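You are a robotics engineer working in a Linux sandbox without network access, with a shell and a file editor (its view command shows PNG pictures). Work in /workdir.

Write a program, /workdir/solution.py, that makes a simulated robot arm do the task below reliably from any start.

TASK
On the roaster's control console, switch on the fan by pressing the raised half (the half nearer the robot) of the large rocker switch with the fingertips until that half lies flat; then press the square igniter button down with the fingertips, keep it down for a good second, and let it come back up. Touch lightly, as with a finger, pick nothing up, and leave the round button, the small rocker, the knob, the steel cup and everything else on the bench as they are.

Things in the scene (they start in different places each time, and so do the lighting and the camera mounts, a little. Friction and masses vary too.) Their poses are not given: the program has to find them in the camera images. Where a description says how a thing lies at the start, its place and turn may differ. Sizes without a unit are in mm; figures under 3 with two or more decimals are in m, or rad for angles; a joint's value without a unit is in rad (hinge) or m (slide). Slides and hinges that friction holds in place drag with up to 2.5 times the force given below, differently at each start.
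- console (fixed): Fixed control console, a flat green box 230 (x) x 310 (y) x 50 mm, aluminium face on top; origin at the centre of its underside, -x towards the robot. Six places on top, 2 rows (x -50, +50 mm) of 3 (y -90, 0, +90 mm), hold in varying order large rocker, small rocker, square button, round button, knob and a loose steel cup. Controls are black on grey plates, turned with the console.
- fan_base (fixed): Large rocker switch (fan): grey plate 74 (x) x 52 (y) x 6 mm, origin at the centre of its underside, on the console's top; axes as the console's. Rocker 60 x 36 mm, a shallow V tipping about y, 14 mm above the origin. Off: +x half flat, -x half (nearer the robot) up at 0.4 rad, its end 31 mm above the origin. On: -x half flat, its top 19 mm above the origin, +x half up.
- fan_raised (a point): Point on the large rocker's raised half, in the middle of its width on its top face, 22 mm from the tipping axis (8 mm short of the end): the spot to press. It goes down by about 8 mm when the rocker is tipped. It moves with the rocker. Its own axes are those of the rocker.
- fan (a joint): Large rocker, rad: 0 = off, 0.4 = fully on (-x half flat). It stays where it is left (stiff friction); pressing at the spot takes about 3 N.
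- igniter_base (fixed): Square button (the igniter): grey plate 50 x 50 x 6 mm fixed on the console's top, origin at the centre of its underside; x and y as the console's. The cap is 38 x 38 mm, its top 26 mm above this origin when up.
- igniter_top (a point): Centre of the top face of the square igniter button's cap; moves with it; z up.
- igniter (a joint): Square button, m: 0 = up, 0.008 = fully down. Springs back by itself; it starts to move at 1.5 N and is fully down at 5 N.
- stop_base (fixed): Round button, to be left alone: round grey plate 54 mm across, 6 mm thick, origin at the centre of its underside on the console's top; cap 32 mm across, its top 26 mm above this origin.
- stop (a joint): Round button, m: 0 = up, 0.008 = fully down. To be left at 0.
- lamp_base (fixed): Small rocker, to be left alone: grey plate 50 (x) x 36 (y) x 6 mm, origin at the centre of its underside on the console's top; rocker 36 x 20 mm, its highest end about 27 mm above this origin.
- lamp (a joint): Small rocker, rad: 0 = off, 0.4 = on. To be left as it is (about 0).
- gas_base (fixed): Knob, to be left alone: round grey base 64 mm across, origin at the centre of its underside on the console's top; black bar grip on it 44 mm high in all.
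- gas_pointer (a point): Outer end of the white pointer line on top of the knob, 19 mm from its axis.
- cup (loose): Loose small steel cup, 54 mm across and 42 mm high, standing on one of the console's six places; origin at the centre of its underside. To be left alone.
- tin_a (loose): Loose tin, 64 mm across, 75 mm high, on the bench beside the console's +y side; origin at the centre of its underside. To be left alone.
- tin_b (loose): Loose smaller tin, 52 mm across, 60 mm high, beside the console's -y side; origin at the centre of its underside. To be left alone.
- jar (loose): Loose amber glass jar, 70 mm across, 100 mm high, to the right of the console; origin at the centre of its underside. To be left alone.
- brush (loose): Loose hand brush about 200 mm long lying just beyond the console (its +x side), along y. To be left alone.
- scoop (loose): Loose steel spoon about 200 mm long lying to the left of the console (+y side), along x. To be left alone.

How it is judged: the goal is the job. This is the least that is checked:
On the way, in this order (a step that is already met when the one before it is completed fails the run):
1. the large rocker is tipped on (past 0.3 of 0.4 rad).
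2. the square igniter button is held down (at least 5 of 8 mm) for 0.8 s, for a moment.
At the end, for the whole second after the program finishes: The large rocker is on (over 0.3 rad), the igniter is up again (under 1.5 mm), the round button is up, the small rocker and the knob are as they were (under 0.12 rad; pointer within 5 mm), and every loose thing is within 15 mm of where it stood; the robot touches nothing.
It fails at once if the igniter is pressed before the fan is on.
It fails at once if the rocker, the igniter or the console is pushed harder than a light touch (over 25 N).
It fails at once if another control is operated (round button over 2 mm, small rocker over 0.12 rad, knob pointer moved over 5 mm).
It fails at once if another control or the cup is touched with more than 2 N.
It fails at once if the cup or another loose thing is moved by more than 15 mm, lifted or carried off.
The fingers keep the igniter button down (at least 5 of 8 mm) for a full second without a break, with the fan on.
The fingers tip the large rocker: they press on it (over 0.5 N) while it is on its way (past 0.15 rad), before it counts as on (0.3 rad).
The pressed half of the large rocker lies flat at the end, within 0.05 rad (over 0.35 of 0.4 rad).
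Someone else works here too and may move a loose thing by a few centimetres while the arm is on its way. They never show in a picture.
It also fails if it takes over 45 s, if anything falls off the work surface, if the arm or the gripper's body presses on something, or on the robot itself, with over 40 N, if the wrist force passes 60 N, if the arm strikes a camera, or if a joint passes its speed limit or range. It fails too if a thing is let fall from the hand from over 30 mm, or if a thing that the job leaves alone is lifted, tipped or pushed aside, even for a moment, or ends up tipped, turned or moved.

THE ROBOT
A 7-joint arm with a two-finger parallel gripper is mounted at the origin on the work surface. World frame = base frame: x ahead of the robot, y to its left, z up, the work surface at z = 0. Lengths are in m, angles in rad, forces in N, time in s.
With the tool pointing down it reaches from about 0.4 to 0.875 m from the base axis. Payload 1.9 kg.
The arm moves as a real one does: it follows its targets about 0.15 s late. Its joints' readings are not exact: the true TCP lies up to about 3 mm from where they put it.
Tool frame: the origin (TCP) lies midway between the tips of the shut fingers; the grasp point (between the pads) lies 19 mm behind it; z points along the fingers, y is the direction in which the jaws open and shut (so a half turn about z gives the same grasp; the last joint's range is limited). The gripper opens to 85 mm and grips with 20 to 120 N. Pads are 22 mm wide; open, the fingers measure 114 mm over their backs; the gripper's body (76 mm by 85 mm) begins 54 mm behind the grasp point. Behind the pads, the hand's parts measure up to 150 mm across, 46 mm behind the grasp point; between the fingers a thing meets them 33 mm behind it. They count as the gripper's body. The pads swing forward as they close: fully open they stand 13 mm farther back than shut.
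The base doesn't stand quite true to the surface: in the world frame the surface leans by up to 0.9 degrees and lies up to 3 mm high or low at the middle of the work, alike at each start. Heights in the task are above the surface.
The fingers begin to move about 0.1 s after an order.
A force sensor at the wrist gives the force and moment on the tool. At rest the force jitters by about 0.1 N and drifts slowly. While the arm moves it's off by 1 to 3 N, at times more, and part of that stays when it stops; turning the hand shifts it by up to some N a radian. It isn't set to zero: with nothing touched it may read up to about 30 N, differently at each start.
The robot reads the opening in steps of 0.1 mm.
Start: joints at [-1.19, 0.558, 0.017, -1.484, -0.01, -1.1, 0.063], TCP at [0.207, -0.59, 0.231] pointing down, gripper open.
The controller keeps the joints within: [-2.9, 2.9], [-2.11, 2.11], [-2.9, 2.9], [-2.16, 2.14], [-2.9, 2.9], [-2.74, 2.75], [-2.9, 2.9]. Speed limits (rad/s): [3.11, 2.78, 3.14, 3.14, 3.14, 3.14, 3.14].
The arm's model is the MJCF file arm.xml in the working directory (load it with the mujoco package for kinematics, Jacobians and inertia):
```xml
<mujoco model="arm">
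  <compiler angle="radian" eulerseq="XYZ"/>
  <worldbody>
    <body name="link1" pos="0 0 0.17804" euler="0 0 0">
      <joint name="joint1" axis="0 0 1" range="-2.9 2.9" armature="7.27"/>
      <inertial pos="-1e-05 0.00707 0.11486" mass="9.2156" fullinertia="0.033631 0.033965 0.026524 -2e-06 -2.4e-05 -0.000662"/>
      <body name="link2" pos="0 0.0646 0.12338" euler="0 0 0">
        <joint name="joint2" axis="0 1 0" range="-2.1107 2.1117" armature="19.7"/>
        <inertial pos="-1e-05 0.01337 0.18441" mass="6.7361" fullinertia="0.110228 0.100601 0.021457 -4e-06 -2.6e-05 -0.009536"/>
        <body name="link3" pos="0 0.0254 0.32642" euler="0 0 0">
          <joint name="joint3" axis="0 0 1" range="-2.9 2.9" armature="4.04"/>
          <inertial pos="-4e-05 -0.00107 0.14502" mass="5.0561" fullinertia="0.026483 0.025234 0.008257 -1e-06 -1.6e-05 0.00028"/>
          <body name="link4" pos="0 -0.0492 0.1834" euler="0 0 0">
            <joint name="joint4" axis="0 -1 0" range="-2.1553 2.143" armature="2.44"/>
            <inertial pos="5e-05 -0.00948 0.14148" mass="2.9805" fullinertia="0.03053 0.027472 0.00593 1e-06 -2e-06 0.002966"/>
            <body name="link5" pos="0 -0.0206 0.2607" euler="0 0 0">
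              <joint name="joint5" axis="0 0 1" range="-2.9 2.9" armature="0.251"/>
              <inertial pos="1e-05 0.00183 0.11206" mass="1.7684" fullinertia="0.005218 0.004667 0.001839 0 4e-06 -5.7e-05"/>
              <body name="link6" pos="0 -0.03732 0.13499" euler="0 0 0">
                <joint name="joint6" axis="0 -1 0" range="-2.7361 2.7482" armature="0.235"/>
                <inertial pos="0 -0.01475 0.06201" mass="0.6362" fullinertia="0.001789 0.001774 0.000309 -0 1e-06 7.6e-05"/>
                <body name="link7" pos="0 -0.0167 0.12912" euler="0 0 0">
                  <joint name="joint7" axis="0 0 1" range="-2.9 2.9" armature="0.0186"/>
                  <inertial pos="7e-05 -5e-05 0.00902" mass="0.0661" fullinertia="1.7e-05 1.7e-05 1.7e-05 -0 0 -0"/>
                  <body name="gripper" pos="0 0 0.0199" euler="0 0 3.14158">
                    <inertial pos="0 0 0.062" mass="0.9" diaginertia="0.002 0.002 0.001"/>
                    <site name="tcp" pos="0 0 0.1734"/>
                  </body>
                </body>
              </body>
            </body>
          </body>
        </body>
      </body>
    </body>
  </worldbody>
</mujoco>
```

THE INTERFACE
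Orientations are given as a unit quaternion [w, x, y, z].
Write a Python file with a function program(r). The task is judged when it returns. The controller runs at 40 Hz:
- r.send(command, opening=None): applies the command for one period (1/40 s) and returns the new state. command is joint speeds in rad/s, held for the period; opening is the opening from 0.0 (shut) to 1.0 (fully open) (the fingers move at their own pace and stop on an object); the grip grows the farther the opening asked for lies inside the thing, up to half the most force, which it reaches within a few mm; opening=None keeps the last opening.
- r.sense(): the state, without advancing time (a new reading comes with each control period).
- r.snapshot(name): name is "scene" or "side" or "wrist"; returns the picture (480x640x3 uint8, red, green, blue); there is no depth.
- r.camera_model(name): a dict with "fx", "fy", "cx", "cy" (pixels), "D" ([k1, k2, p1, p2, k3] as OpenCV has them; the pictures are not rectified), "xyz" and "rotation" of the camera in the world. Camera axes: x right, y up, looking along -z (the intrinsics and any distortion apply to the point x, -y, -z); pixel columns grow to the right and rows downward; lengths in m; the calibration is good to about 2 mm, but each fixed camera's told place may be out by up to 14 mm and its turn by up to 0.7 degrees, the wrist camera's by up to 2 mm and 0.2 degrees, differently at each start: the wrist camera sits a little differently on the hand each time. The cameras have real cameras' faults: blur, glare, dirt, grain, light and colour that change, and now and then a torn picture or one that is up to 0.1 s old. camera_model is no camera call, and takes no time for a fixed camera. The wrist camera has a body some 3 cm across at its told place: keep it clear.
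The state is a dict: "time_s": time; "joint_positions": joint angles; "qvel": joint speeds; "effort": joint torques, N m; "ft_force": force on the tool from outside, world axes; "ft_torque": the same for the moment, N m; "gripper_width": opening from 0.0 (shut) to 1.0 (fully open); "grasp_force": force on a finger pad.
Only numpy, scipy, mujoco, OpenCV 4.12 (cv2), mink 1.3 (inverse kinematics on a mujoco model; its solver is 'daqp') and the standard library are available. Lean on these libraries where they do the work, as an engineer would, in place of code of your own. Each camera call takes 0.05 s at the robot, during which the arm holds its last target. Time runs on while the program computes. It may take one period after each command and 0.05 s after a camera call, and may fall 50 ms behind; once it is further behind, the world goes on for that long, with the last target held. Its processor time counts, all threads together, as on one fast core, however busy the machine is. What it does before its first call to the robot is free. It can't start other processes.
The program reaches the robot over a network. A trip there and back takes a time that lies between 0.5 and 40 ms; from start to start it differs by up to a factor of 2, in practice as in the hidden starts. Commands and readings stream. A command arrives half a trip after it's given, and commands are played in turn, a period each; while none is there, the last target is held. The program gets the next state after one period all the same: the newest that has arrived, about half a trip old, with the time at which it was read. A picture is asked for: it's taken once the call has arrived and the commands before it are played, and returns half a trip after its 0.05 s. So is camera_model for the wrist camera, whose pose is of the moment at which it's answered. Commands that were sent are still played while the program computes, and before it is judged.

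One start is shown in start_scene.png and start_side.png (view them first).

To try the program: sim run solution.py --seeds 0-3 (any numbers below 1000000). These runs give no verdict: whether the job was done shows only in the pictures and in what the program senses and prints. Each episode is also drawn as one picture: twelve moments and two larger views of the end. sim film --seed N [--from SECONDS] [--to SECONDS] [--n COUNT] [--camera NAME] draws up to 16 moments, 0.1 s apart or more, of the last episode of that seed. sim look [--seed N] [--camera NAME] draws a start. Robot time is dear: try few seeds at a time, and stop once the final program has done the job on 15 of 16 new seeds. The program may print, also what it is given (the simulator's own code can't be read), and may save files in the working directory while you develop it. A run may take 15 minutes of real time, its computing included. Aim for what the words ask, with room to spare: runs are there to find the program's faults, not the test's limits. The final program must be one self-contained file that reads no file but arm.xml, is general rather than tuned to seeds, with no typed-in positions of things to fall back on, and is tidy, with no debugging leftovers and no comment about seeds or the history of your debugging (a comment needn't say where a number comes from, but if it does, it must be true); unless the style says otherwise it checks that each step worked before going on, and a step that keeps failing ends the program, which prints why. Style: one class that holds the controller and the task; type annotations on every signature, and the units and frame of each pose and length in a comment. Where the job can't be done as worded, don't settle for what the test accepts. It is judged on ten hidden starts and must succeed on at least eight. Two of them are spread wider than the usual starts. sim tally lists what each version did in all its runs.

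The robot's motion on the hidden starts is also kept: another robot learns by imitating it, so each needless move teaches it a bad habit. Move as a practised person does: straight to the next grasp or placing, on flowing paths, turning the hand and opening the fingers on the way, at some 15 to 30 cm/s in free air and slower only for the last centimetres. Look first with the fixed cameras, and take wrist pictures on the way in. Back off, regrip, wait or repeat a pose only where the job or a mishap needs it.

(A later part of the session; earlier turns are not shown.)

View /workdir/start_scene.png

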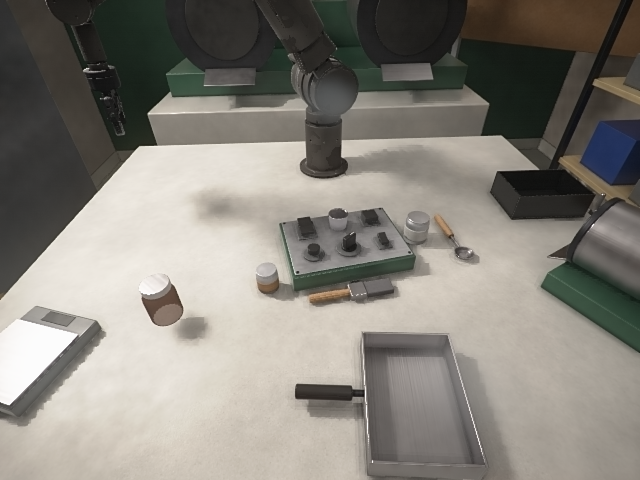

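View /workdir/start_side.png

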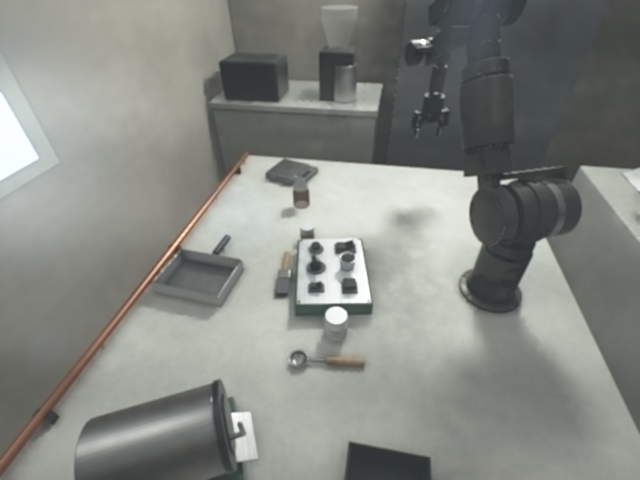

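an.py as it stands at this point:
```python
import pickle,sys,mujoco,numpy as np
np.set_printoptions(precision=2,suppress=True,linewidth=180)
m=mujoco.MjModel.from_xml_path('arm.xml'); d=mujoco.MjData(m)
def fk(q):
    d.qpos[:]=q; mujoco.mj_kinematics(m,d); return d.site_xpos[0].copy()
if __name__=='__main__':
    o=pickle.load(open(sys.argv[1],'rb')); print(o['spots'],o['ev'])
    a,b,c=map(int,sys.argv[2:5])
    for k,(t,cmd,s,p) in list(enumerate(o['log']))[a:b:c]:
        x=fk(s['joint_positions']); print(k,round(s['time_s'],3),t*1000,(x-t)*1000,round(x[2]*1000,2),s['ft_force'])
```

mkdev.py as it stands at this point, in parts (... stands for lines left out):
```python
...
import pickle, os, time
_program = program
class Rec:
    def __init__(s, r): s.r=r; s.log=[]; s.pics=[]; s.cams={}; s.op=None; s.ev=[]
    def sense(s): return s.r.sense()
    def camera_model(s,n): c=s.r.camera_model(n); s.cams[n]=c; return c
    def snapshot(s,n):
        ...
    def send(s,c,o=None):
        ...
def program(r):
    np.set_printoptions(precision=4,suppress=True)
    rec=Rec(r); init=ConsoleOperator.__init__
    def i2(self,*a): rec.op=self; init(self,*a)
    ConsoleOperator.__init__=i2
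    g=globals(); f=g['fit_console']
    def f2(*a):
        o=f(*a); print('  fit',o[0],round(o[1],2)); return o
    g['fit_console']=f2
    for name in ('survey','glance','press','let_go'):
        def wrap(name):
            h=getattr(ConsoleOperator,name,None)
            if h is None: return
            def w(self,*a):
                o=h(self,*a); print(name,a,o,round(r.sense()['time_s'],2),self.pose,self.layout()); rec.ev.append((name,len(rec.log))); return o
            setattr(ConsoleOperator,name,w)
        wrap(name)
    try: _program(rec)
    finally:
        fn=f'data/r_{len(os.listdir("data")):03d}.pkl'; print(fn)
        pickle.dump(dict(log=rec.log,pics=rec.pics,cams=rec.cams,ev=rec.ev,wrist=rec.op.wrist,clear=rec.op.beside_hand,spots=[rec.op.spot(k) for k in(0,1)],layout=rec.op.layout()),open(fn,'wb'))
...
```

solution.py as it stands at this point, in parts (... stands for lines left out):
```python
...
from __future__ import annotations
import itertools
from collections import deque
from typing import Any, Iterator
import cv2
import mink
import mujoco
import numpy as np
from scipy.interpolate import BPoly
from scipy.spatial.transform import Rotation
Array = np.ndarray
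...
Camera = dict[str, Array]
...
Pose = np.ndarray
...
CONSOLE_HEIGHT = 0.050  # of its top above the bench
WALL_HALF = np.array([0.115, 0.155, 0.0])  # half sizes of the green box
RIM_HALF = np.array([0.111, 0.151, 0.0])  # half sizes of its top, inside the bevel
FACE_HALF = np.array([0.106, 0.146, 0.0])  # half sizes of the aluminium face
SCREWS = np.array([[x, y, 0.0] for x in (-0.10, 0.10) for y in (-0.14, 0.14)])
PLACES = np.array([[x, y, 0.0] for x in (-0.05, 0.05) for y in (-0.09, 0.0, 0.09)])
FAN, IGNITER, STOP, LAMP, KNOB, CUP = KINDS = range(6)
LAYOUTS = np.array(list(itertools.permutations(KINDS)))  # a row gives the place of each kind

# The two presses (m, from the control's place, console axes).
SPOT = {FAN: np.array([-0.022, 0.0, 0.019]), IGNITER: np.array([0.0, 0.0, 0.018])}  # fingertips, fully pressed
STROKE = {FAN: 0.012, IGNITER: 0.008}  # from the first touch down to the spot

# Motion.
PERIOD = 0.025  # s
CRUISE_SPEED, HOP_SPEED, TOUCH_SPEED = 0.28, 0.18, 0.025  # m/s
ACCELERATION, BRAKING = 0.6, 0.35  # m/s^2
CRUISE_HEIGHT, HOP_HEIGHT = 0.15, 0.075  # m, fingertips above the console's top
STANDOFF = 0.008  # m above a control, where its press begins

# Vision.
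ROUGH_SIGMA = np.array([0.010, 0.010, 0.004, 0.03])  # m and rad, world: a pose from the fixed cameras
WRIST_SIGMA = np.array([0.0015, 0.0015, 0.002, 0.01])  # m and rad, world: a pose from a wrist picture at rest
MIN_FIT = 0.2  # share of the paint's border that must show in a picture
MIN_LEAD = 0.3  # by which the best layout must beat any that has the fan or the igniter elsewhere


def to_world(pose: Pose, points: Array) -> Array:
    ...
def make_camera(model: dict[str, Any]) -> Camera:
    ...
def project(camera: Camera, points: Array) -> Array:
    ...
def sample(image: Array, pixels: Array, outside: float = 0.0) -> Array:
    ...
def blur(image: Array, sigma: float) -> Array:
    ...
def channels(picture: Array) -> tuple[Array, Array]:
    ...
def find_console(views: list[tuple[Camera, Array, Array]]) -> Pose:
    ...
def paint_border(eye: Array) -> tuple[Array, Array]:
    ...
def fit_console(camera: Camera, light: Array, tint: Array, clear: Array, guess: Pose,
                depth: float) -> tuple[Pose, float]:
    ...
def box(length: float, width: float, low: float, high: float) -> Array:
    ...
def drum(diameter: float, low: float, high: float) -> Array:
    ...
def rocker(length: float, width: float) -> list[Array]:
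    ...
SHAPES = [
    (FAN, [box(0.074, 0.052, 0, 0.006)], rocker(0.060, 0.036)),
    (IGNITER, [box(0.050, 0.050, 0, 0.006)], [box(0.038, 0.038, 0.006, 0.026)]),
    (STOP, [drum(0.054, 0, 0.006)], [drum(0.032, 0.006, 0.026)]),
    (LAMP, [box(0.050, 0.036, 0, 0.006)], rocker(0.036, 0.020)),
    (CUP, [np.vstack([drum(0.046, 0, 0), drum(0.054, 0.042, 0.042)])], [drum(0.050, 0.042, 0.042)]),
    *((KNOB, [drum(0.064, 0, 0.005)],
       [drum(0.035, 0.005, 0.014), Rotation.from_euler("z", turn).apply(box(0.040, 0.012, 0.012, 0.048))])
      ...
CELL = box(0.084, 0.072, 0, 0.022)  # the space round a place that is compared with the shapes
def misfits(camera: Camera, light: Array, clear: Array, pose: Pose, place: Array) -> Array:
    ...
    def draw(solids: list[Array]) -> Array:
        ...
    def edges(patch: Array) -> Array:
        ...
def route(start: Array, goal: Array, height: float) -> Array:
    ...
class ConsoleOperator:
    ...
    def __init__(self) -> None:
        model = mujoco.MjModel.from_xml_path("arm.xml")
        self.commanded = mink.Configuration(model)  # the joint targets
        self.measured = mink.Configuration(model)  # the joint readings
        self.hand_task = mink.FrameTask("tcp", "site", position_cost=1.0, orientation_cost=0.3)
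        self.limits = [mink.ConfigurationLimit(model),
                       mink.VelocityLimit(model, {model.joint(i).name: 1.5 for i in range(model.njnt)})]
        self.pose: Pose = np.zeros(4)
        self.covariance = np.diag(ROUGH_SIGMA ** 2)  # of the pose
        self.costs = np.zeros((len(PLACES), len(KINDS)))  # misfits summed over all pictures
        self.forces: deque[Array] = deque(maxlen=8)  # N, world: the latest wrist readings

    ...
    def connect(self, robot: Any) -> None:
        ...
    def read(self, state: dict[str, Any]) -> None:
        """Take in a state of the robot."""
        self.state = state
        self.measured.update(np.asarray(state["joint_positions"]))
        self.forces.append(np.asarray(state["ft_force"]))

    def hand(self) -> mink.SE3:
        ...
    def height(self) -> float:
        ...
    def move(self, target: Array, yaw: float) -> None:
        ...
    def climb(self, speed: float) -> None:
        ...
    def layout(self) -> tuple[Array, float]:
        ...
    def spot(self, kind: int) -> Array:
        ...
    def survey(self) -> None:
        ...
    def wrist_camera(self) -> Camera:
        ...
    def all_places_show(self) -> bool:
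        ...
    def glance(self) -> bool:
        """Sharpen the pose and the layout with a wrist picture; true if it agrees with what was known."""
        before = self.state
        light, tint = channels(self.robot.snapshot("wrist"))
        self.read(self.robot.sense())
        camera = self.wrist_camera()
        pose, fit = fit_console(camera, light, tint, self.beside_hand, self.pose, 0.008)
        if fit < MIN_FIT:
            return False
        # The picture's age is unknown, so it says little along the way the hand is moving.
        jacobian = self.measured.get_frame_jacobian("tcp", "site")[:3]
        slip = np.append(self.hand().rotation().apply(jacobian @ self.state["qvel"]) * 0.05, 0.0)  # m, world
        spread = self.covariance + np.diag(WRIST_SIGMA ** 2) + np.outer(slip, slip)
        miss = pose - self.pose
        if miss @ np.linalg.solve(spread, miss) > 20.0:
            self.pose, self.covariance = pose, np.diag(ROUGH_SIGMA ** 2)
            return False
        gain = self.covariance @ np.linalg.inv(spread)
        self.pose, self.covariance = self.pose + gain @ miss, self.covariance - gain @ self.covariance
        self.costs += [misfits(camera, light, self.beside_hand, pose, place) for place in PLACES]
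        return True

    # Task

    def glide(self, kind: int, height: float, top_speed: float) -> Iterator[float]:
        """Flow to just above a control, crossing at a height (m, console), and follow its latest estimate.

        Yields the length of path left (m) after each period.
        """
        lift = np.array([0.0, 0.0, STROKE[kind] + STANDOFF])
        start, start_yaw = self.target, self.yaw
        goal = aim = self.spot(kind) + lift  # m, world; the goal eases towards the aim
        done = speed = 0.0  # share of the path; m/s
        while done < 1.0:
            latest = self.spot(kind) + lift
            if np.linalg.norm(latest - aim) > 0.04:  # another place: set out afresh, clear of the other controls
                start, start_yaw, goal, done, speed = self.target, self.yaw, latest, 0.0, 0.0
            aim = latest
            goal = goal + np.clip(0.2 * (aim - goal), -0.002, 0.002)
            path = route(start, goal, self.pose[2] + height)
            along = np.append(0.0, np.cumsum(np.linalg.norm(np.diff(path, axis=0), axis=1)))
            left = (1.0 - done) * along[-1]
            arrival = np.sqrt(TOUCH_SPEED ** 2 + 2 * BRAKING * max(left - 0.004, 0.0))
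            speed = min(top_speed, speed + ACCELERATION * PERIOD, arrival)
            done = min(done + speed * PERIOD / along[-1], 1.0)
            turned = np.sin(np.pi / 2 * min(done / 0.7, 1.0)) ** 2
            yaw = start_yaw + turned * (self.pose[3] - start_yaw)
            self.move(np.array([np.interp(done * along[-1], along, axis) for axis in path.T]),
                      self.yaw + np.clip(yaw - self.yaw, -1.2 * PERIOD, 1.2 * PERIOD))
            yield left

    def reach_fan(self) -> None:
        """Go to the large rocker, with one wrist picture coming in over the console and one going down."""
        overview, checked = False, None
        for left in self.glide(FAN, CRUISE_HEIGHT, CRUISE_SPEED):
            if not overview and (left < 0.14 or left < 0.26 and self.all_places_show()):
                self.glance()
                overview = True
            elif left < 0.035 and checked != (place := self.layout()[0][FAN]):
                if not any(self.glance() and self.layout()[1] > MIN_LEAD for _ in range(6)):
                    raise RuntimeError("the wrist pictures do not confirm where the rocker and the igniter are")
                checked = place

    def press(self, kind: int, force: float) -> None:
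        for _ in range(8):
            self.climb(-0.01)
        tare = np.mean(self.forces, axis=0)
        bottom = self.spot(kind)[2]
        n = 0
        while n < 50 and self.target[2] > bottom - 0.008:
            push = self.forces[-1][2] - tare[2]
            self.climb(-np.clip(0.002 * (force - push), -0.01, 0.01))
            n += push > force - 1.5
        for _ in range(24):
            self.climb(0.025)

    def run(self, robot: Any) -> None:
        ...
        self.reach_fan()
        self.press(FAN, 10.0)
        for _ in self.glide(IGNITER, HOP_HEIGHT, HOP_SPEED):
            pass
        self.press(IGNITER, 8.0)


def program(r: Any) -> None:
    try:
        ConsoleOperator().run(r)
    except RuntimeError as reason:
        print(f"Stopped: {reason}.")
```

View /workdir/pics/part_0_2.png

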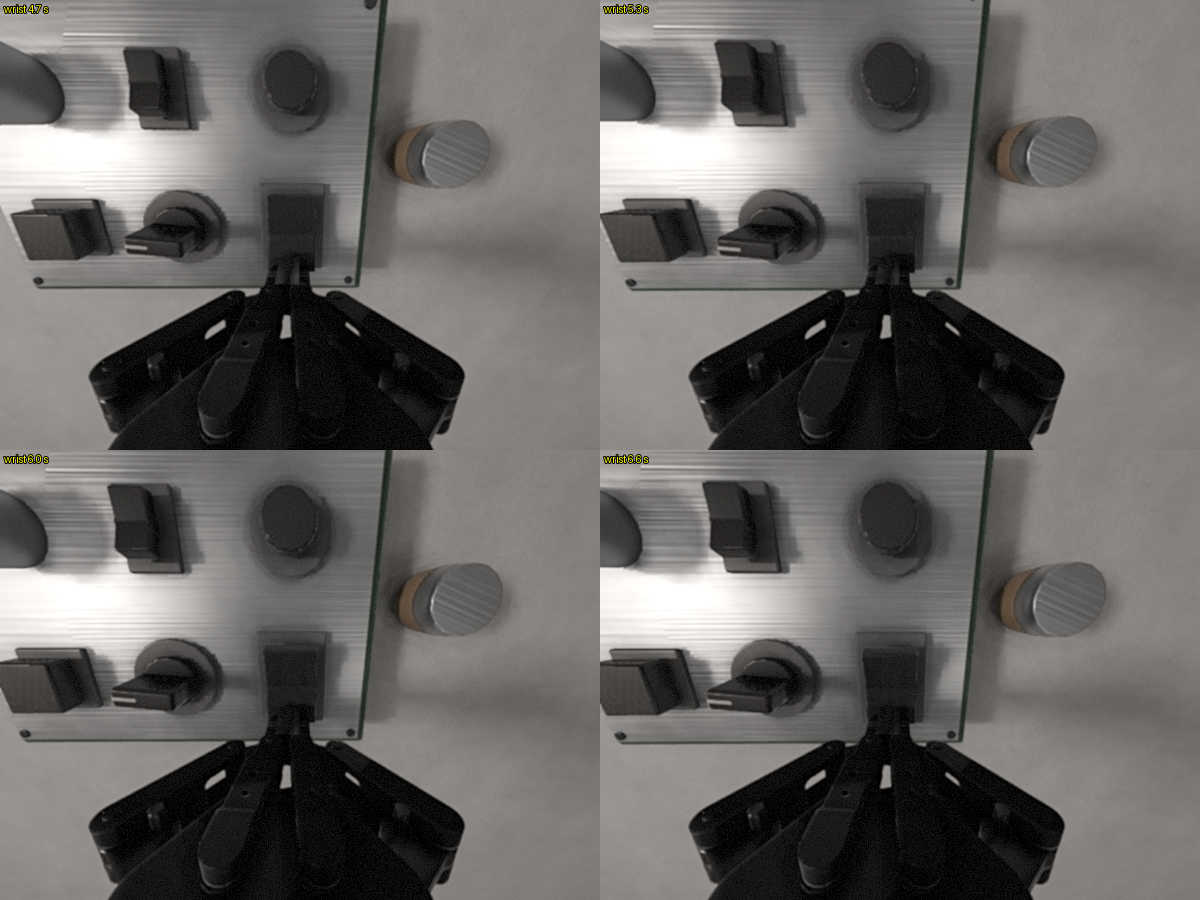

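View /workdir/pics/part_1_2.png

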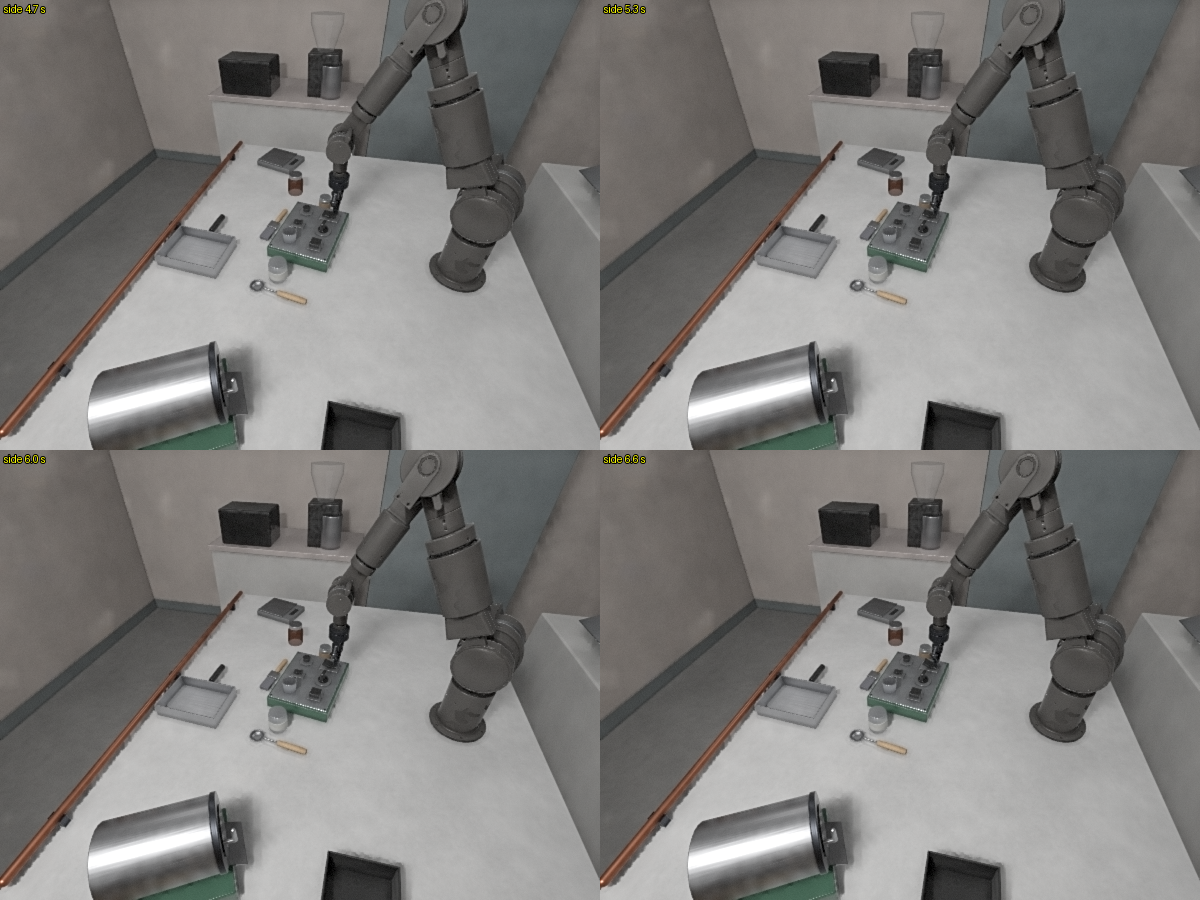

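```bash
cd /workdir; python - <<'E'
s=open('solution.py').read()
a=s.index('    def press(self'); b=s.index('def program')
s=s[:a]+'''    def feel(self, kind: int) -> float | None:
        """Lower the fingertips until the force steps up; the height of that touch (m, world), if any."""
        lowest = self.spot(kind)[2] + STROKE[kind] - 0.008  # m, world
        while self.height() > lowest:
            self.climb(-TOUCH_SPEED)
            heights, forces = np.array(self.trace).T
            self.tare = float(np.median(forces[:-3]))
            if forces[-3:].min() > self.tare + TOUCH_FORCE:
                last_free = np.flatnonzero(forces < self.tare + 0.75 * TOUCH_FORCE)[-1]
                return float(heights[last_free:last_free + 2].mean())
        return None

    def sink(self, creep_from: float, lowest: float, slant: float) -> bool:
        """Press on down to the lowest height, creeping below creep_from (m, world); true if a stop comes first.

        The fingertips also move towards the robot by slant times their descent.
        """
        way = np.array([-slant * np.cos(self.pose[3]), -slant * np.sin(self.pose[3]), -1.0])
        while self.height() > lowest:
            speed = np.clip((self.target[2] - creep_from) / 0.15, CREEP_SPEED, TOUCH_SPEED)
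            self.move(self.target + way * speed * PERIOD, self.yaw)
            pushes = np.array(self.trace)[:, 1] - self.tare
            if pushes[-1] > MAX_PUSH or pushes.min() > TOUCH_FORCE and pushes[-1] > np.median(pushes) + STOP_FORCE:
                return True
        return False

    def tip_rocker(self) -> bool:
        """Press the raised half to its stop; true if it went down by a full stroke."""
        if self.rocker_top is None:
            self.rocker_top = self.feel(FAN)
        if self.rocker_top is None:
            return False
        flat = self.spot(FAN)[2]  # m, world
        stopped = self.sink(self.rocker_top - 0.0085, flat - 0.008, ROCKER_SLANT)
        if not stopped or self.rocker_top - self.height() < 0.0075:
            return False
        self.pose[2] += self.height() - flat
        return True

    def hold_igniter(self) -> bool:
        """Press the igniter to just short of its stop and keep it there; true if it stayed down throughout."""
        top = self.feel(IGNITER)
        if top is None:
            return False
        if self.sink(top - 0.0065, top - 0.007, 0.0):
            self.move(np.append(self.target[:2], self.height()), self.yaw)
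        end = self.state["time_s"] + HOLD_TIME
        while self.state["time_s"] < end:
            self.climb(0.0)
            push = np.median(np.array(self.trace)[-5:, 1]) - self.tare
            if top - self.height() < 0.006 or push < 2.5:
                return False
        return True

    def let_go(self) -> bool:
        """Lift the fingertips clear; true if the igniter's spring pushed its cap up after them."""
        bottom = self.height()  # m, world
        end, speed = bottom + CLEAR_RISE, RELEASE_SPEED
        following, free = [], []  # N: readings while the cap should be rising, and just after
        while self.height() < end - 0.005:
            rise = self.height() - bottom
            if 0.003 < rise < 0.0065:
                following.append(self.trace[-1][1])
            elif 0.009 < rise < 0.02:
                free.append(self.trace[-1][1])
            if rise > STROKE[IGNITER]:
                speed = min(speed + ACCELERATION * PERIOD, np.sqrt(2 * BRAKING * max(end - self.target[2], 0.0)))
            self.climb(speed)
        return bool(following and free and np.mean(following) - np.median(free) > 0.8)

    def run(self, robot: Any) -> None:
        """The whole job."""
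        self.connect(robot)
        self.survey()
        for attempt in range(ATTEMPTS):
            self.reach(FAN, LIFT_SPEED if attempt else 0.0)
            if self.tip_rocker():
                break
        else:
            self.let_go()
            raise RuntimeError("the large rocker does not go down flat")
        for _ in self.glide(IGNITER, HOP_HEIGHT, HOP_SPEED, LIFT_SPEED):
            pass
        for attempt in range(ATTEMPTS):
            if attempt:
                self.reach(IGNITER, 0.0)
            held, came_up = self.hold_igniter(), self.let_go()
            if held and not came_up:
                raise RuntimeError("the igniter was not felt to come back up")
            if held:
                return
        raise RuntimeError("the igniter does not stay down")


'''+s[b:]
s=s.replace('''    def reach_fan(self) -> None:
        """Go to the large rocker, with one wrist picture coming in over the console and one going down."""''','''    def reach(self, kind: int, speed: float) -> None:
        """Go to a control, with one wrist picture coming in over the console and one going down."""''')
s=s.replace("self.glide(FAN, CRUISE_HEIGHT, CRUISE_SPEED)","self.glide(kind, CRUISE_HEIGHT, CRUISE_SPEED, speed)").replace("place := self.layout()[0][FAN]","place := self.layout()[0][kind]")
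s=s.replace("top_speed: float) -> Iterator","top_speed: float, speed: float) -> Iterator").replace("done = speed = 0.0  # share of the path; m/s","done = 0.0  # share of the path")
s=s.replace("self.forces: deque[Array] = deque(maxlen=8)  # N, world: the latest wrist readings",'''self.trace: deque[tuple[float, float]] = deque(maxlen=10)  # latest heights (m) and upward forces (N), world
        self.tare = 0.0  # N: the upward force read with nothing touched
        self.rocker_top: float | None = None  # m, world: the height at which the raised half was first felt''')
s=s.replace('self.forces.append(np.asarray(state["ft_force"]))','self.trace.append((self.height(), state["ft_force"][2]))')
s=s.replace('''CRUISE_SPEED, HOP_SPEED, TOUCH_SPEED = 0.28, 0.18, 0.025  # m/s''','''CRUISE_SPEED, HOP_SPEED = 0.28, 0.18  # m/s in free air
TOUCH_SPEED, CREEP_SPEED = 0.02, 0.0025  # m/s onto a control, and near its hard stop
LIFT_SPEED, RELEASE_SPEED = 0.06, 0.04  # m/s off the rocker and off the igniter''')
s=s.replace('''CRUISE_HEIGHT, HOP_HEIGHT = 0.15, 0.075''','CRUISE_HEIGHT, HOP_HEIGHT = 0.15, 0.07')
s=s.replace('''where its press begins
''','''where its press begins
CLEAR_RISE = 0.05  # m that the fingertips rise at the end
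''')
s=s.replace('''SPOT = {FAN: np.array([-0.022''','SPOT = {FAN: np.array([-0.023').replace("FAN: 0.012,","FAN: 0.011,")
s=s.replace('''down to the spot
''','''down to the spot
ROCKER_SLANT = 0.3  # the raised end swings towards the robot by this share of its descent
TOUCH_FORCE, STOP_FORCE = 1.0, 3.0  # N: the steps in force that mark a first touch and a hard stop
MAX_PUSH = 13.0  # N
HOLD_TIME = 1.15  # s
ATTEMPTS = 3
''')
s=s.replace('''        self.read(self.robot.sense())
        camera = self.wrist_camera()
''','''        after = self.robot.sense()
        taken = np.clip(1.0 - 0.05 / max(after["time_s"] - before["time_s"], 0.05), 0.0, 1.0)
        self.measured.update(before["joint_positions"] + taken * (after["joint_positions"] - before["joint_positions"]))
        camera = self.wrist_camera()
''').replace('jacobian @ self.state["qvel"]','jacobian @ before["qvel"]')
open('solution.py','w').write(s)
s=open('mkdev.py').read().replace("'press','let_go'","'feel','sink','tip_rocker','hold_igniter','let_go'").replace("print(name,a,o,round(r.sense()['time_s'],2),self.pose,self.layout())","print(name,o,'t',round(r.sense()['time_s'],2),'z',round(self.height()*1000,2),*((self.pose,self.layout()[0],round(self.layout()[1],2)) if name in('survey','glance','tip_rocker') else ()),len(rec.log))")
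open('mkdev.py','w').write(s)
E
python mkdev.py; sim run dev.py --seeds 1-3
```

```text
seed 1: ran (12.82 s, 0.21 s of it while the program computed)
  peaks (forces smoothed over 0.04 s; joint_speed as a share of its limit): {'wrist_N': 10.53, 'joint_speed': 0.21}
  printed:
      fit [0.4953 0.1393 0.0503 0.2999] 0.36
      fit [0.4819 0.1389 0.0438 0.2999] 0.3
    survey None t 0.26 z 230.4 [0.4886 0.1391 0.05   0.2999] [4 3 0 5 2 1] 1.63 0
      fit [0.4751 0.1449 0.0515 0.3074] 0.49
    glance True t 2.82 z 207.01 [0.4753 0.1446 0.0512 0.3066] [4 3 0 5 2 1] 1.23 98
      fit [0.4816 0.1436 0.0528 0.2954] 0.66
    glance True t 3.75 z 141.87 [0.4785 0.1444 0.052  0.3013] [4 3 0 5 2 1] 2.98 133
    feel 0.08025906303694892 t 4.97 z 79.06 182
    sink True t 6.58 z 70.12 246
    tip_rocker True t 6.58 z 70.12 [0.4785 0.1444 0.0511 0.3013] [4 3 0 5 2 1] 2.98 246
    feel 0.07683803466862235 t 8.5 z 75.6 323
    sink False t 9.5 z 69.82 363
    hold_igniter True t 10.65 z 69.4 409
    let_go True t 11.53 z 114.99 444
    data/r_006.pkl
seed 2: ran (12.08 s, 0.27 s of it while the program computed)
  peaks (forces smoothed over 0.04 s; joint_speed as a share of its limit): {'wrist_N': 14.15, 'joint_speed': 0.2}
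  printed:
      fit [ 0.5301 -0.056   0.0421 -0.1471] 0.46
      fit [ 0.5539 -0.0567  0.0347 -0.1603] 0.29
    survey None t 0.26 z 230.4 [ 0.542  -0.0563  0.05   -0.1537] [0 2 3 4 1 5] 0.98 0
      fit [ 0.5317 -0.0624  0.0489 -0.1481] 0.39
    glance True t 2.27 z 202.51 [ 0.535  -0.057   0.0487 -0.1486] [0 2 3 4 1 5] 1.76 76
      fit [ 0.5302 -0.0655  0.0485 -0.1468] 0.59
    glance True t 2.83 z 141.54 [ 0.5302 -0.0653  0.0492 -0.1477] [0 2 3 4 1 5] 2.97 94
    feel 0.07690446085649887 t 4.08 z 75.73 144
    sink True t 5.58 z 66.68 204
    tip_rocker True t 5.58 z 66.68 [ 0.5302 -0.0653  0.0477 -0.1477] [0 2 3 4 1 5] 2.97 204
    feel 0.07591897655818515 t 7.86 z 74.42 295
    sink False t 8.76 z 68.9 331
    hold_igniter True t 9.91 z 68.51 377
    let_go True t 10.78 z 114.08 412
    data/r_005.pkl
seed 3: ran (13.52 s, 0.28 s of it while the program computed)
  peaks (forces smoothed over 0.04 s; joint_speed as a share of its limit): {'wrist_N': 9.15, 'joint_speed': 0.2}
  printed:
      fit [ 0.5374 -0.1376  0.0339 -0.3134] 0.33
      fit [ 0.5428 -0.1463  0.0455 -0.3659] 0.29
    survey None t 0.27 z 230.4 [ 0.5401 -0.142   0.05   -0.3397] [2 3 0 1 5 4] 1.4 0
      fit [ 0.5393 -0.1379  0.055  -0.3172] 0.54
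    glance True t 2.23 z 210.91 [ 0.5388 -0.1389  0.054  -0.3194] [2 3 0 1 5 4] 2.67 74
      fit [ 0.5438 -0.1367  0.0491 -0.3194] 0.56
    glance True t 3.22 z 148.72 [ 0.5407 -0.1385  0.054  -0.3194] [2 3 0 1 5 4] 3.94 109
    feel 0.07925700694327227 t 4.62 z 78.0 165
    sink True t 6.52 z 68.35 241
    tip_rocker True t 6.52 z 68.35 [ 0.5407 -0.1385  0.0494 -0.3194] [2 3 0 1 5 4] 3.94 241
    feel 0.07439132193864811 t 9.14 z 73.08 346
    sink False t 10.17 z 67.3 387
    hold_igniter True t 11.32 z 66.88 433
    let_go True t 12.22 z 113.05 469
    data/r_007.pkl
seed 1 drawn, picture: /workdir/pics/film_9_1.png
seed 2 drawn, picture: /workdir/pics/film_9_2.png
seed 3 drawn, picture: /workdir/pics/film_9_3.png
3 run
```

```bash
cd /workdir; python an.py data/r_005.pkl 108 222 2; python an.py data/r_005.pkl 262 412 3;  python an.py data/r_007.pkl 100 250 3
```

View /workdir/pics/film_9_1.png

```text
[array([ 0.44, -0.14,  0.07]), array([0.49, 0.03, 0.07])] [('survey', 0), ('glance', 76), ('glance', 94), ('feel', 144), ('sink', 204), ('tip_rocker', 204), ('feel', 295), ('sink', 331), ('hold_igniter', 377), ('let_go', 412)]
108 3.208 [ 444.95 -143.32   89.56] [1.04 1.07 5.68] 95.24 [-0.54 -1.82 -8.25]
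110 3.258 [ 444.88 -143.43   88.56] [0.55 0.61 4.13] 92.7 [-0.5  -1.58 -8.48]
112 3.308 [ 444.84 -143.5    87.57] [0.43 0.24 3.51] 91.08 [-0.03 -1.77 -7.74]
114 3.358 [ 444.83 -143.52   86.71] [ 0.48 -0.18  3.33] 90.05 [-0.04 -1.32 -7.56]
116 3.408 [ 444.83 -143.52   85.71] [ 0.48 -0.59  3.51] 89.23 [-0.01 -1.   -7.6 ]
118 3.458 [ 444.83 -143.52   84.71] [ 0.53 -0.91  3.74] 88.46 [-0.08 -1.22 -7.71]
120 3.508 [ 444.83 -143.52   83.71] [ 0.57 -0.96  3.88] 87.6 [ 0.11 -1.31 -7.42]
122 3.558 [ 444.83 -143.52   82.71] [ 0.63 -0.87  3.91] 86.62 [ 0.1  -1.11 -7.74]
124 3.608 [ 444.83 -143.52   81.71] [ 0.63 -0.74  3.85] 85.56 [-0.16 -1.43 -7.41]
126 3.658 [ 444.83 -143.52   80.71] [ 0.63 -0.58  3.75] 84.47 [-0.33 -1.44 -7.78]
128 3.708 [ 444.83 -143.52   79.71] [ 0.6  -0.48  3.66] 83.37 [-0.24 -1.38 -7.58]
130 3.758 [ 444.83 -143.52   78.71] [ 0.57 -0.41  3.58] 82.29 [-0.6  -1.   -7.53]
132 3.808 [ 444.83 -143.52   77.71] [ 0.58 -0.34  3.52] 81.24 [-0.51 -0.72 -7.3 ]
134 3.858 [ 444.83 -143.52   76.71] [ 0.56 -0.31  3.47] 80.19 [-0.33 -1.21 -7.09]
136 3.908 [ 444.83 -143.52   75.71] [ 0.54 -0.32  3.45] 79.17 [-0.29 -0.8  -7.24]
138 3.958 [ 444.83 -143.52   74.71] [ 0.57 -0.26  3.46] 78.17 [-0.16 -1.07 -7.64]
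140 4.008 [ 444.83 -143.52   73.71] [ 0.54 -0.29  3.45] 77.16 [ 0.24 -0.88 -7.88]
142 4.058 [ 444.83 -143.52   72.71] [ 0.49 -0.3   3.5 ] 76.21 [-1.89 -0.3  -0.77]
144 4.108 [ 444.68 -143.5    71.71] [ 0.19 -0.26  3.52] 75.24 [-3.34  0.41  0.04]
146 4.158 [ 444.4  -143.45   70.75] [ 0.01 -0.23  3.48] 74.23 [-5.2   0.84  0.23]
148 4.208 [ 444.18 -143.42   70.03] [-0.2  -0.19  3.15] 73.18 [-5.52  1.41  0.27]
150 4.258 [ 444.04 -143.4    69.53] [-0.49 -0.16  2.62] 72.15 [-4.92  1.27 -0.17]
152 4.308 [ 443.93 -143.39   69.19] [-0.69 -0.09  2.06] 71.25 [-5.17  1.27 -0.59]
154 4.358 [ 443.86 -143.38   68.95] [-0.86 -0.04  1.59] 70.54 [-5.37  1.23 -0.92]
156 4.408 [ 443.81 -143.37   68.78] [-0.97 -0.06  1.23] 70.01 [-5.15  1.33 -0.85]
158 4.458 [ 443.78 -143.36   68.66] [-1.05 -0.02  0.98] 69.64 [-5.13  1.63 -0.82]
160 4.508 [ 443.74 -143.36   68.53] [-1.1  -0.03  0.84] 69.37 [-5.29  1.69 -0.85]
162 4.558 [ 443.7  -143.35   68.41] [-1.09  0.02  0.8 ] 69.21 [-5.07  1.63 -0.93]
164 4.608 [ 443.66 -143.35   68.28] [-1.13  0.01  0.76] 69.05 [-5.12  1.47 -0.77]
166 4.658 [ 443.63 -143.34   68.16] [-1.13 -0.    0.75] 68.91 [-5.16  1.65 -0.8 ]
168 4.708 [ 443.59 -143.34   68.03] [-1.11 -0.01  0.77] 68.8 [-5.17  1.47 -0.79]
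170 4.758 [ 443.55 -143.33   67.91] [-1.09  0.02  0.79] 68.7 [-5.06  1.63 -1.02]
172 4.808 [ 443.52 -143.32   67.78] [-1.06  0.03  0.79] 68.57 [-4.97  1.82 -1.26]
174 4.858 [ 443.48 -143.32   67.66] [-1.1   0.    0.78] 68.44 [-4.87  1.63 -1.22]
176 4.908 [ 443.44 -143.31   67.53] [-1.1   0.01  0.78] 68.31 [-5.05  1.57 -1.21]
178 4.958 [ 443.4  -143.31   67.41] [-1.09  0.01  0.77] 68.18 [-5.18  1.57 -1.28]
180 5.008 [ 443.37 -143.3    67.28] [-1.07  0.    0.78] 68.06 [-5.02  1.53 -1.36]
182 5.058 [ 443.33 -143.3    67.16] [-1.08  0.01  0.77] 67.93 [-5.11  1.69 -1.32]
184 5.108 [ 443.29 -143.29   67.03] [-1.06  0.03  0.77] 67.81 [-4.97  1.47 -1.45]
186 5.158 [ 443.26 -143.29   66.91] [-1.05  0.    0.79] 67.69 [-5.21  1.58 -1.26]
188 5.208 [ 443.22 -143.28   66.78] [-1.07  0.    0.78] 67.56 [-5.12  1.52 -1.26]
190 5.258 [ 443.18 -143.27   66.66] [-1.05  0.01  0.77] 67.43 [-5.05  1.68 -1.14]
192 5.308 [ 443.14 -143.27   66.53] [-1.02  0.04  0.79] 67.32 [-5.2   1.86 -1.31]
194 5.358 [ 443.11 -143.26   66.41] [-1.05  0.08  0.77] 67.18 [-5.27  1.8  -1.01]
196 5.408 [ 443.07 -143.26   66.28] [-1.04  0.04  0.79] 67.07 [-5.44  2.01 -0.73]
198 5.458 [ 443.03 -143.25   66.16] [-1.03  0.05  0.78] 66.94 [-5.39  1.87 -0.55]
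200 5.508 [ 443.   -143.25   66.03] [-0.98  0.06  0.81] 66.84 [-5.7   1.88 -0.11]
202 5.558 [ 442.96 -143.24   65.91] [-1.    0.05  0.81] 66.72 [-5.7   2.06  0.23]
204 5.608 [ 442.94 -143.24   67.72] [-0.98  0.03 -1.07] 66.65 [-6.02  2.49  4.41]
206 5.658 [ 442.95 -143.2    72.59] [-1.   -0.02 -5.95] 66.64 [-6.03  2.63  5.05]
208 5.708 [ 443.03 -142.95   78.96] [ -1.08  -0.27 -12.28] 66.68 [-5.65  2.58  3.34]
210 5.758 [ 443.36 -141.82   86.74] [ -1.94  -1.65 -19.06] 67.68 [ 0.38 -1.58 -8.28]
212 5.808 [ 444.35 -138.42   94.96] [ -5.42  -5.42 -24.09] 70.86 [ 0.15 -1.92 -9.54]
214 5.858 [ 446.13 -132.35  101.29] [ -9.47  -9.99 -24.98] 76.31 [-0.99 -2.95 -8.43]
216 5.908 [ 448.36 -124.75  105.54] [-11.91 -14.96 -22.17] 83.37 [-0.53 -1.88 -7.62]
218 5.958 [ 450.76 -116.57  108.4 ] [-12.67 -20.56 -17.6 ] 90.8 [-1.51 -1.24 -8.18]
220 6.008 [ 453.22 -108.15  110.41] [-12.54 -24.56 -12.98] 97.43 [-0.96 -2.13 -7.93]
[array([ 0.44, -0.14,  0.07]), array([0.49, 0.03, 0.07])] [('survey', 0), ('glance', 76), ('glance', 94), ('feel', 144), ('sink', 204), ('tip_rocker', 204), ('feel', 295), ('sink', 331), ('hold_igniter', 377), ('let_go', 412)]
262 7.058 [494.01  31.01  86.12] [-1.82  0.92  9.98] 96.1 [-0.08 -0.3  -8.06]
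265 7.133 [494.02  31.03  84.45] [-0.89  1.97  5.99] 90.44 [ 0.62 -0.71 -7.96]
268 7.208 [494.02  31.04  82.95] [-0.16  1.1   3.94] 86.9 [-0.39 -0.96 -7.8 ]
271 7.283 [494.02  31.04  81.68] [0.69 0.4  3.45] 85.13 [-0.64 -1.47 -7.35]
274 7.358 [494.02  31.04  80.18] [1.56 0.16 3.92] 84.1 [-0.52 -0.78 -7.7 ]
277 7.433 [494.02  31.04  78.68] [2.31 0.13 4.46] 83.14 [-0.28 -1.28 -7.56]
280 7.508 [494.02  31.04  77.18] [2.87 0.12 4.69] 81.87 [-0.11 -1.09 -8.1 ]
283 7.583 [494.02  31.04  75.68] [3.31 0.17 4.75] 80.43 [-0.21 -1.32 -7.38]
286 7.658 [494.02  31.04  74.18] [3.78 0.24 4.77] 78.95 [-0.01 -1.34 -7.85]
289 7.733 [494.02  31.04  72.68] [4.2  0.32 4.79] 77.47 [ 0.01 -1.28 -8.07]
292 7.808 [494.02  31.04  71.18] [3.3  0.25 4.42] 75.6 [ 0.76 -1.11 -6.36]
295 7.883 [494.02  31.04  70.05] [2.85 0.23 3.83] 73.89 [ 1.61 -1.48 -5.55]
298 7.958 [494.02  31.04  69.79] [2.45 0.21 2.59] 72.38 [ 2.31 -1.05 -4.75]
301 8.033 [494.02  31.04  69.6 ] [2.02 0.18 1.74] 71.33 [ 3.03 -0.82 -4.33]
304 8.108 [494.02  31.04  69.41] [1.75 0.15 1.44] 70.85 [ 3.53 -0.69 -3.77]
307 8.183 [494.02  31.04  69.22] [1.54 0.12 1.4 ] 70.62 [ 3.35 -0.81 -3.89]
310 8.258 [494.02  31.04  69.04] [1.34 0.09 1.39] 70.42 [ 3.35 -0.42 -4.06]
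313 8.333 [494.02  31.04  68.85] [1.2  0.06 1.35] 70.2 [ 3.44 -0.43 -3.87]
316 8.408 [494.02  31.04  68.66] [1.06 0.03 1.26] 69.92 [ 3.74 -0.36 -3.69]
319 8.483 [494.02  31.04  68.47] [0.97 0.   1.21] 69.68 [ 4.   -0.45 -3.66]
322 8.558 [494.02  31.04  68.29] [0.92 0.03 1.17] 69.45 [ 3.9  -0.37 -3.73]
325 8.633 [494.02  31.04  68.1 ] [0.85 0.   1.13] 69.23 [ 3.94 -0.47 -3.59]
328 8.708 [494.02  31.04  67.91] [0.82 0.   1.1 ] 69.01 [ 4.03 -0.33 -3.6 ]
331 8.783 [494.02  31.04  67.79] [ 0.8  -0.    1.04] 68.82 [ 4.13 -0.33 -3.52]
334 8.858 [494.02  31.04  67.79] [0.78 0.   0.88] 68.66 [ 4.31 -0.29 -3.28]
337 8.933 [494.02  31.04  67.79] [0.79 0.   0.77] 68.56 [ 4.65 -0.16 -3.33]
340 9.008 [494.02  31.04  67.79] [ 0.79 -0.03  0.76] 68.54 [ 4.63 -0.11 -3.23]
343 9.083 [494.02  31.04  67.79] [ 0.78 -0.01  0.74] 68.53 [ 4.83 -0.03 -3.28]
346 9.158 [494.02  31.04  67.79] [ 0.79 -0.03  0.75] 68.53 [ 4.92 -0.13 -3.33]
349 9.233 [494.02  31.04  67.79] [ 0.77 -0.03  0.73] 68.52 [ 4.84 -0.12 -3.22]
352 9.308 [494.02  31.04  67.79] [ 0.76 -0.05  0.74] 68.52 [ 4.9  -0.05 -3.25]
355 9.383 [494.02  31.04  67.79] [ 0.78 -0.03  0.74] 68.52 [ 4.76 -0.17 -3.24]
358 9.458 [494.02  31.04  67.79] [ 0.79 -0.04  0.74] 68.52 [ 4.84 -0.   -3.12]
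361 9.533 [494.02  31.04  67.79] [ 0.76 -0.02  0.73] 68.52 [ 4.86 -0.13 -3.17]
364 9.608 [494.02  31.04  67.79] [ 0.8  -0.    0.74] 68.53 [ 4.85 -0.02 -3.26]
367 9.683 [494.02  31.04  67.79] [ 0.78 -0.02  0.73] 68.51 [ 4.89 -0.05 -3.21]
370 9.758 [494.02  31.04  67.79] [ 0.81 -0.02  0.73] 68.52 [ 4.78 -0.14 -3.22]
373 9.833 [494.02  31.04  67.79] [0.8  0.   0.73] 68.52 [ 4.85 -0.14 -3.25]
376 9.908 [494.02  31.04  67.79] [ 0.77 -0.03  0.72] 68.51 [ 4.8  -0.15 -3.2 ]
379 9.983 [494.02  31.04  70.79] [ 0.77 -0.03 -2.28] 68.51 [ 4.75 -0.07 -3.27]
382 10.058 [494.02  31.04  73.79] [ 0.76 -0.02 -5.27] 68.51 [ 4.85 -0.14 -3.22]
385 10.133 [494.02  31.04  76.79] [ 0.23 -0.29 -7.95] 68.83 [ 3.99  0.37 -3.69]
388 10.208 [494.02  31.04  79.79] [-1.53 -1.45 -8.97] 70.81 [ 2.18  0.72 -4.65]
391 10.283 [494.02  31.04  82.79] [-2.55 -1.91 -8.49] 74.3 [ 1.86 -2.08 -6.15]
394 10.358 [494.02  31.04  86.16] [-3.77 -1.2  -8.16] 78.0 [-0.2  -1.61 -7.76]
397 10.433 [494.02  31.04  92.54] [ -4.59  -0.79 -11.  ] 81.53 [-0.33 -1.27 -7.74]
400 10.508 [494.02  31.04 101.54] [ -4.98  -0.82 -15.49] 86.05 [-0.47 -1.03 -8.34]
403 10.583 [494.02  31.04 109.03] [ -3.44  -0.74 -15.73] 93.3 [ 0.18 -1.2  -8.33]
406 10.658 [494.02  31.04 114.44] [ -1.65  -0.59 -12.42] 102.02 [ 0.62 -0.82 -8.57]
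409 10.733 [494.02  31.04 117.72] [-0.29 -0.47 -7.74] 109.98 [-0.3  -1.19 -7.72]
[array([ 0.5 , -0.03,  0.07]), array([ 0.56, -0.24,  0.07])] [('survey', 0), ('glance', 74), ('glance', 109), ('feel', 165), ('sink', 241), ('tip_rocker', 241), ('feel', 346), ('sink', 387), ('hold_igniter', 433), ('let_go', 469)]
100 2.9 [494.62 -36.63 156.51] [-16.6  -23.05  24.95] 181.46 [ 1.42  0.82 -0.66]
103 2.975 [496.57 -32.87 142.23] [-11.23 -14.4   28.13] 170.36 [ 1.92 -0.01 -0.28]
106 3.05 [497.35 -31.37 129.43] [-4.34 -6.49 28.9 ] 158.33 [ 1.56 -0.31  0.09]
109 3.242 [498.01 -30.72 118.56] [ 0.4   1.96 10.87] 129.43 [ 2.08 -0.27 -0.91]
112 3.317 [498.83 -30.37 109.71] [-0.13  0.79 15.1 ] 124.81 [ 2.07 -0.58  0.59]
115 3.392 [499.23 -30.23 102.9 ] [ 1.11  0.08 16.81] 119.71 [ 1.61 -0.62  0.34]
118 3.467 [499.42 -30.17  98.18] [ 1.23 -0.17 14.1 ] 112.29 [1.88 0.17 0.17]
121 3.542 [499.52 -30.15  95.65] [ 0.61 -0.23  9.15] 104.79 [ 1.43  0.75 -0.08]
124 3.617 [499.57 -30.14  94.15] [ 0.09 -0.12  5.09] 99.23 [ 1.89  0.1  -0.54]
127 3.692 [499.59 -30.13  92.65] [ 0.08 -0.07  3.56] 96.2 [ 1.84  0.13 -0.14]
130 3.767 [499.6  -30.13  91.51] [ 0.43 -0.02  3.19] 94.7 [2.13 0.45 0.31]
133 3.842 [499.6  -30.13  90.01] [ 0.68 -0.05  3.62] 93.63 [1.88 0.29 0.22]
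136 3.917 [499.6  -30.13  88.51] [ 0.87 -0.12  3.96] 92.47 [2.16 0.59 0.44]
139 3.992 [499.6  -30.13  87.01] [ 0.85 -0.14  3.97] 90.98 [2.18 0.21 0.31]
142 4.067 [499.6  -30.13  85.51] [ 0.76 -0.14  3.83] 89.34 [ 2.03 -0.02  0.29]
145 4.142 [499.6  -30.13  84.01] [ 0.66 -0.15  3.67] 87.68 [ 2.09 -0.01 -0.07]
148 4.217 [499.6  -30.13  82.51] [ 0.6  -0.14  3.53] 86.04 [2.53 0.23 0.33]
151 4.292 [499.6  -30.13  81.01] [ 0.64 -0.14  3.53] 84.54 [2.28 0.17 0.37]
154 4.367 [499.6  -30.13  79.51] [ 0.6  -0.14  3.48] 82.99 [ 1.76 -0.26  0.38]
157 4.442 [499.6  -30.13  78.01] [ 0.6  -0.15  3.48] 81.49 [1.53 0.08 0.48]
160 4.517 [499.6  -30.13  76.51] [ 0.62 -0.15  3.49] 80.0 [1.58 0.32 0.23]
163 4.592 [499.6  -30.13  75.01] [ 0.47 -0.14  3.53] 78.53 [-0.57  1.61  5.53]
166 4.667 [499.32 -30.04  73.51] [0.06 0.01 3.46] 76.97 [-3.01  3.31  6.11]
169 4.742 [498.99 -29.93  72.35] [-0.05  0.06  3.03] 75.38 [-2.69  2.72  5.24]
172 4.817 [498.8  -29.86  71.68] [ 0.04 -0.03  2.27] 73.95 [-2.26  2.57  4.42]
175 4.892 [498.69 -29.83  71.29] [ 0.15 -0.09  1.63] 72.92 [-1.81  2.36  4.05]
178 4.967 [498.62 -29.8   71.06] [ 0.27 -0.13  1.21] 72.28 [-1.87  1.69  3.7 ]
181 5.042 [498.57 -29.79  70.88] [ 0.42 -0.17  1.08] 71.96 [-1.54  1.5   3.53]
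184 5.117 [498.51 -29.77  70.69] [ 0.5  -0.23  1.09] 71.78 [-1.52  1.4   3.83]
187 5.192 [498.46 -29.75  70.5 ] [ 0.53 -0.22  1.1 ] 71.6 [-1.64  1.52  3.78]
190 5.267 [498.41 -29.73  70.31] [ 0.63 -0.24  1.12] 71.44 [-1.62  1.45  3.44]
193 5.342 [498.35 -29.72  70.13] [ 0.65 -0.27  1.09] 71.22 [-1.71  1.43  3.51]
196 5.417 [498.3  -29.7   69.94] [ 0.64 -0.24  1.06] 71.0 [-1.63  1.29  3.51]
199 5.492 [498.25 -29.68  69.75] [ 0.66 -0.24  1.05] 70.81 [-1.49  1.18  3.34]
202 5.567 [498.19 -29.66  69.56] [ 0.65 -0.22  1.04] 70.61 [-1.43  1.21  3.47]
205 5.642 [498.14 -29.65  69.38] [ 0.66 -0.25  1.04] 70.42 [-1.41  1.01  3.39]
208 5.717 [498.09 -29.63  69.19] [ 0.76 -0.21  1.07] 70.26 [-1.08  0.97  3.48]
211 5.792 [498.03 -29.61  69.  ] [ 0.78 -0.24  1.07] 70.07 [-1.02  0.86  3.34]
214 5.867 [497.98 -29.59  68.81] [ 0.79 -0.23  1.07] 69.89 [-0.85  0.84  3.32]
217 5.942 [497.93 -29.58  68.63] [ 0.79 -0.23  1.06] 69.69 [-0.75  0.78  3.13]
220 6.017 [497.87 -29.56  68.44] [ 0.8  -0.26  1.08] 69.52 [-0.73  0.66  3.05]
223 6.092 [497.82 -29.54  68.25] [ 0.81 -0.24  1.08] 69.33 [-0.63  0.61  3.18]
226 6.167 [497.77 -29.52  68.06] [ 0.86 -0.23  1.09] 69.15 [-0.5   0.56  3.21]
229 6.242 [497.71 -29.5   67.88] [ 0.83 -0.21  1.07] 68.94 [-0.51  0.47  3.34]
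232 6.317 [497.66 -29.49  67.69] [ 0.85 -0.22  1.09] 68.78 [-0.24  0.4   3.23]
235 6.392 [497.61 -29.47  67.5 ] [ 0.88 -0.26  1.08] 68.58 [-0.07  0.37  3.25]
238 6.467 [497.55 -29.45  67.31] [ 0.87 -0.24  1.09] 68.4 [-0.    0.21  3.74]
241 6.542 [497.52 -29.44  69.06] [ 0.9  -0.25 -0.74] 68.32 [-0.9   0.64  8.94]
244 6.617 [497.56 -29.57  76.94] [ 0.88 -0.11 -8.62] 68.32 [-0.81  0.6   9.26]
247 6.692 [498.01 -31.1   88.05] [ -0.35   1.05 -18.84] 69.21 [ 2.55  1.18 -0.75]
```

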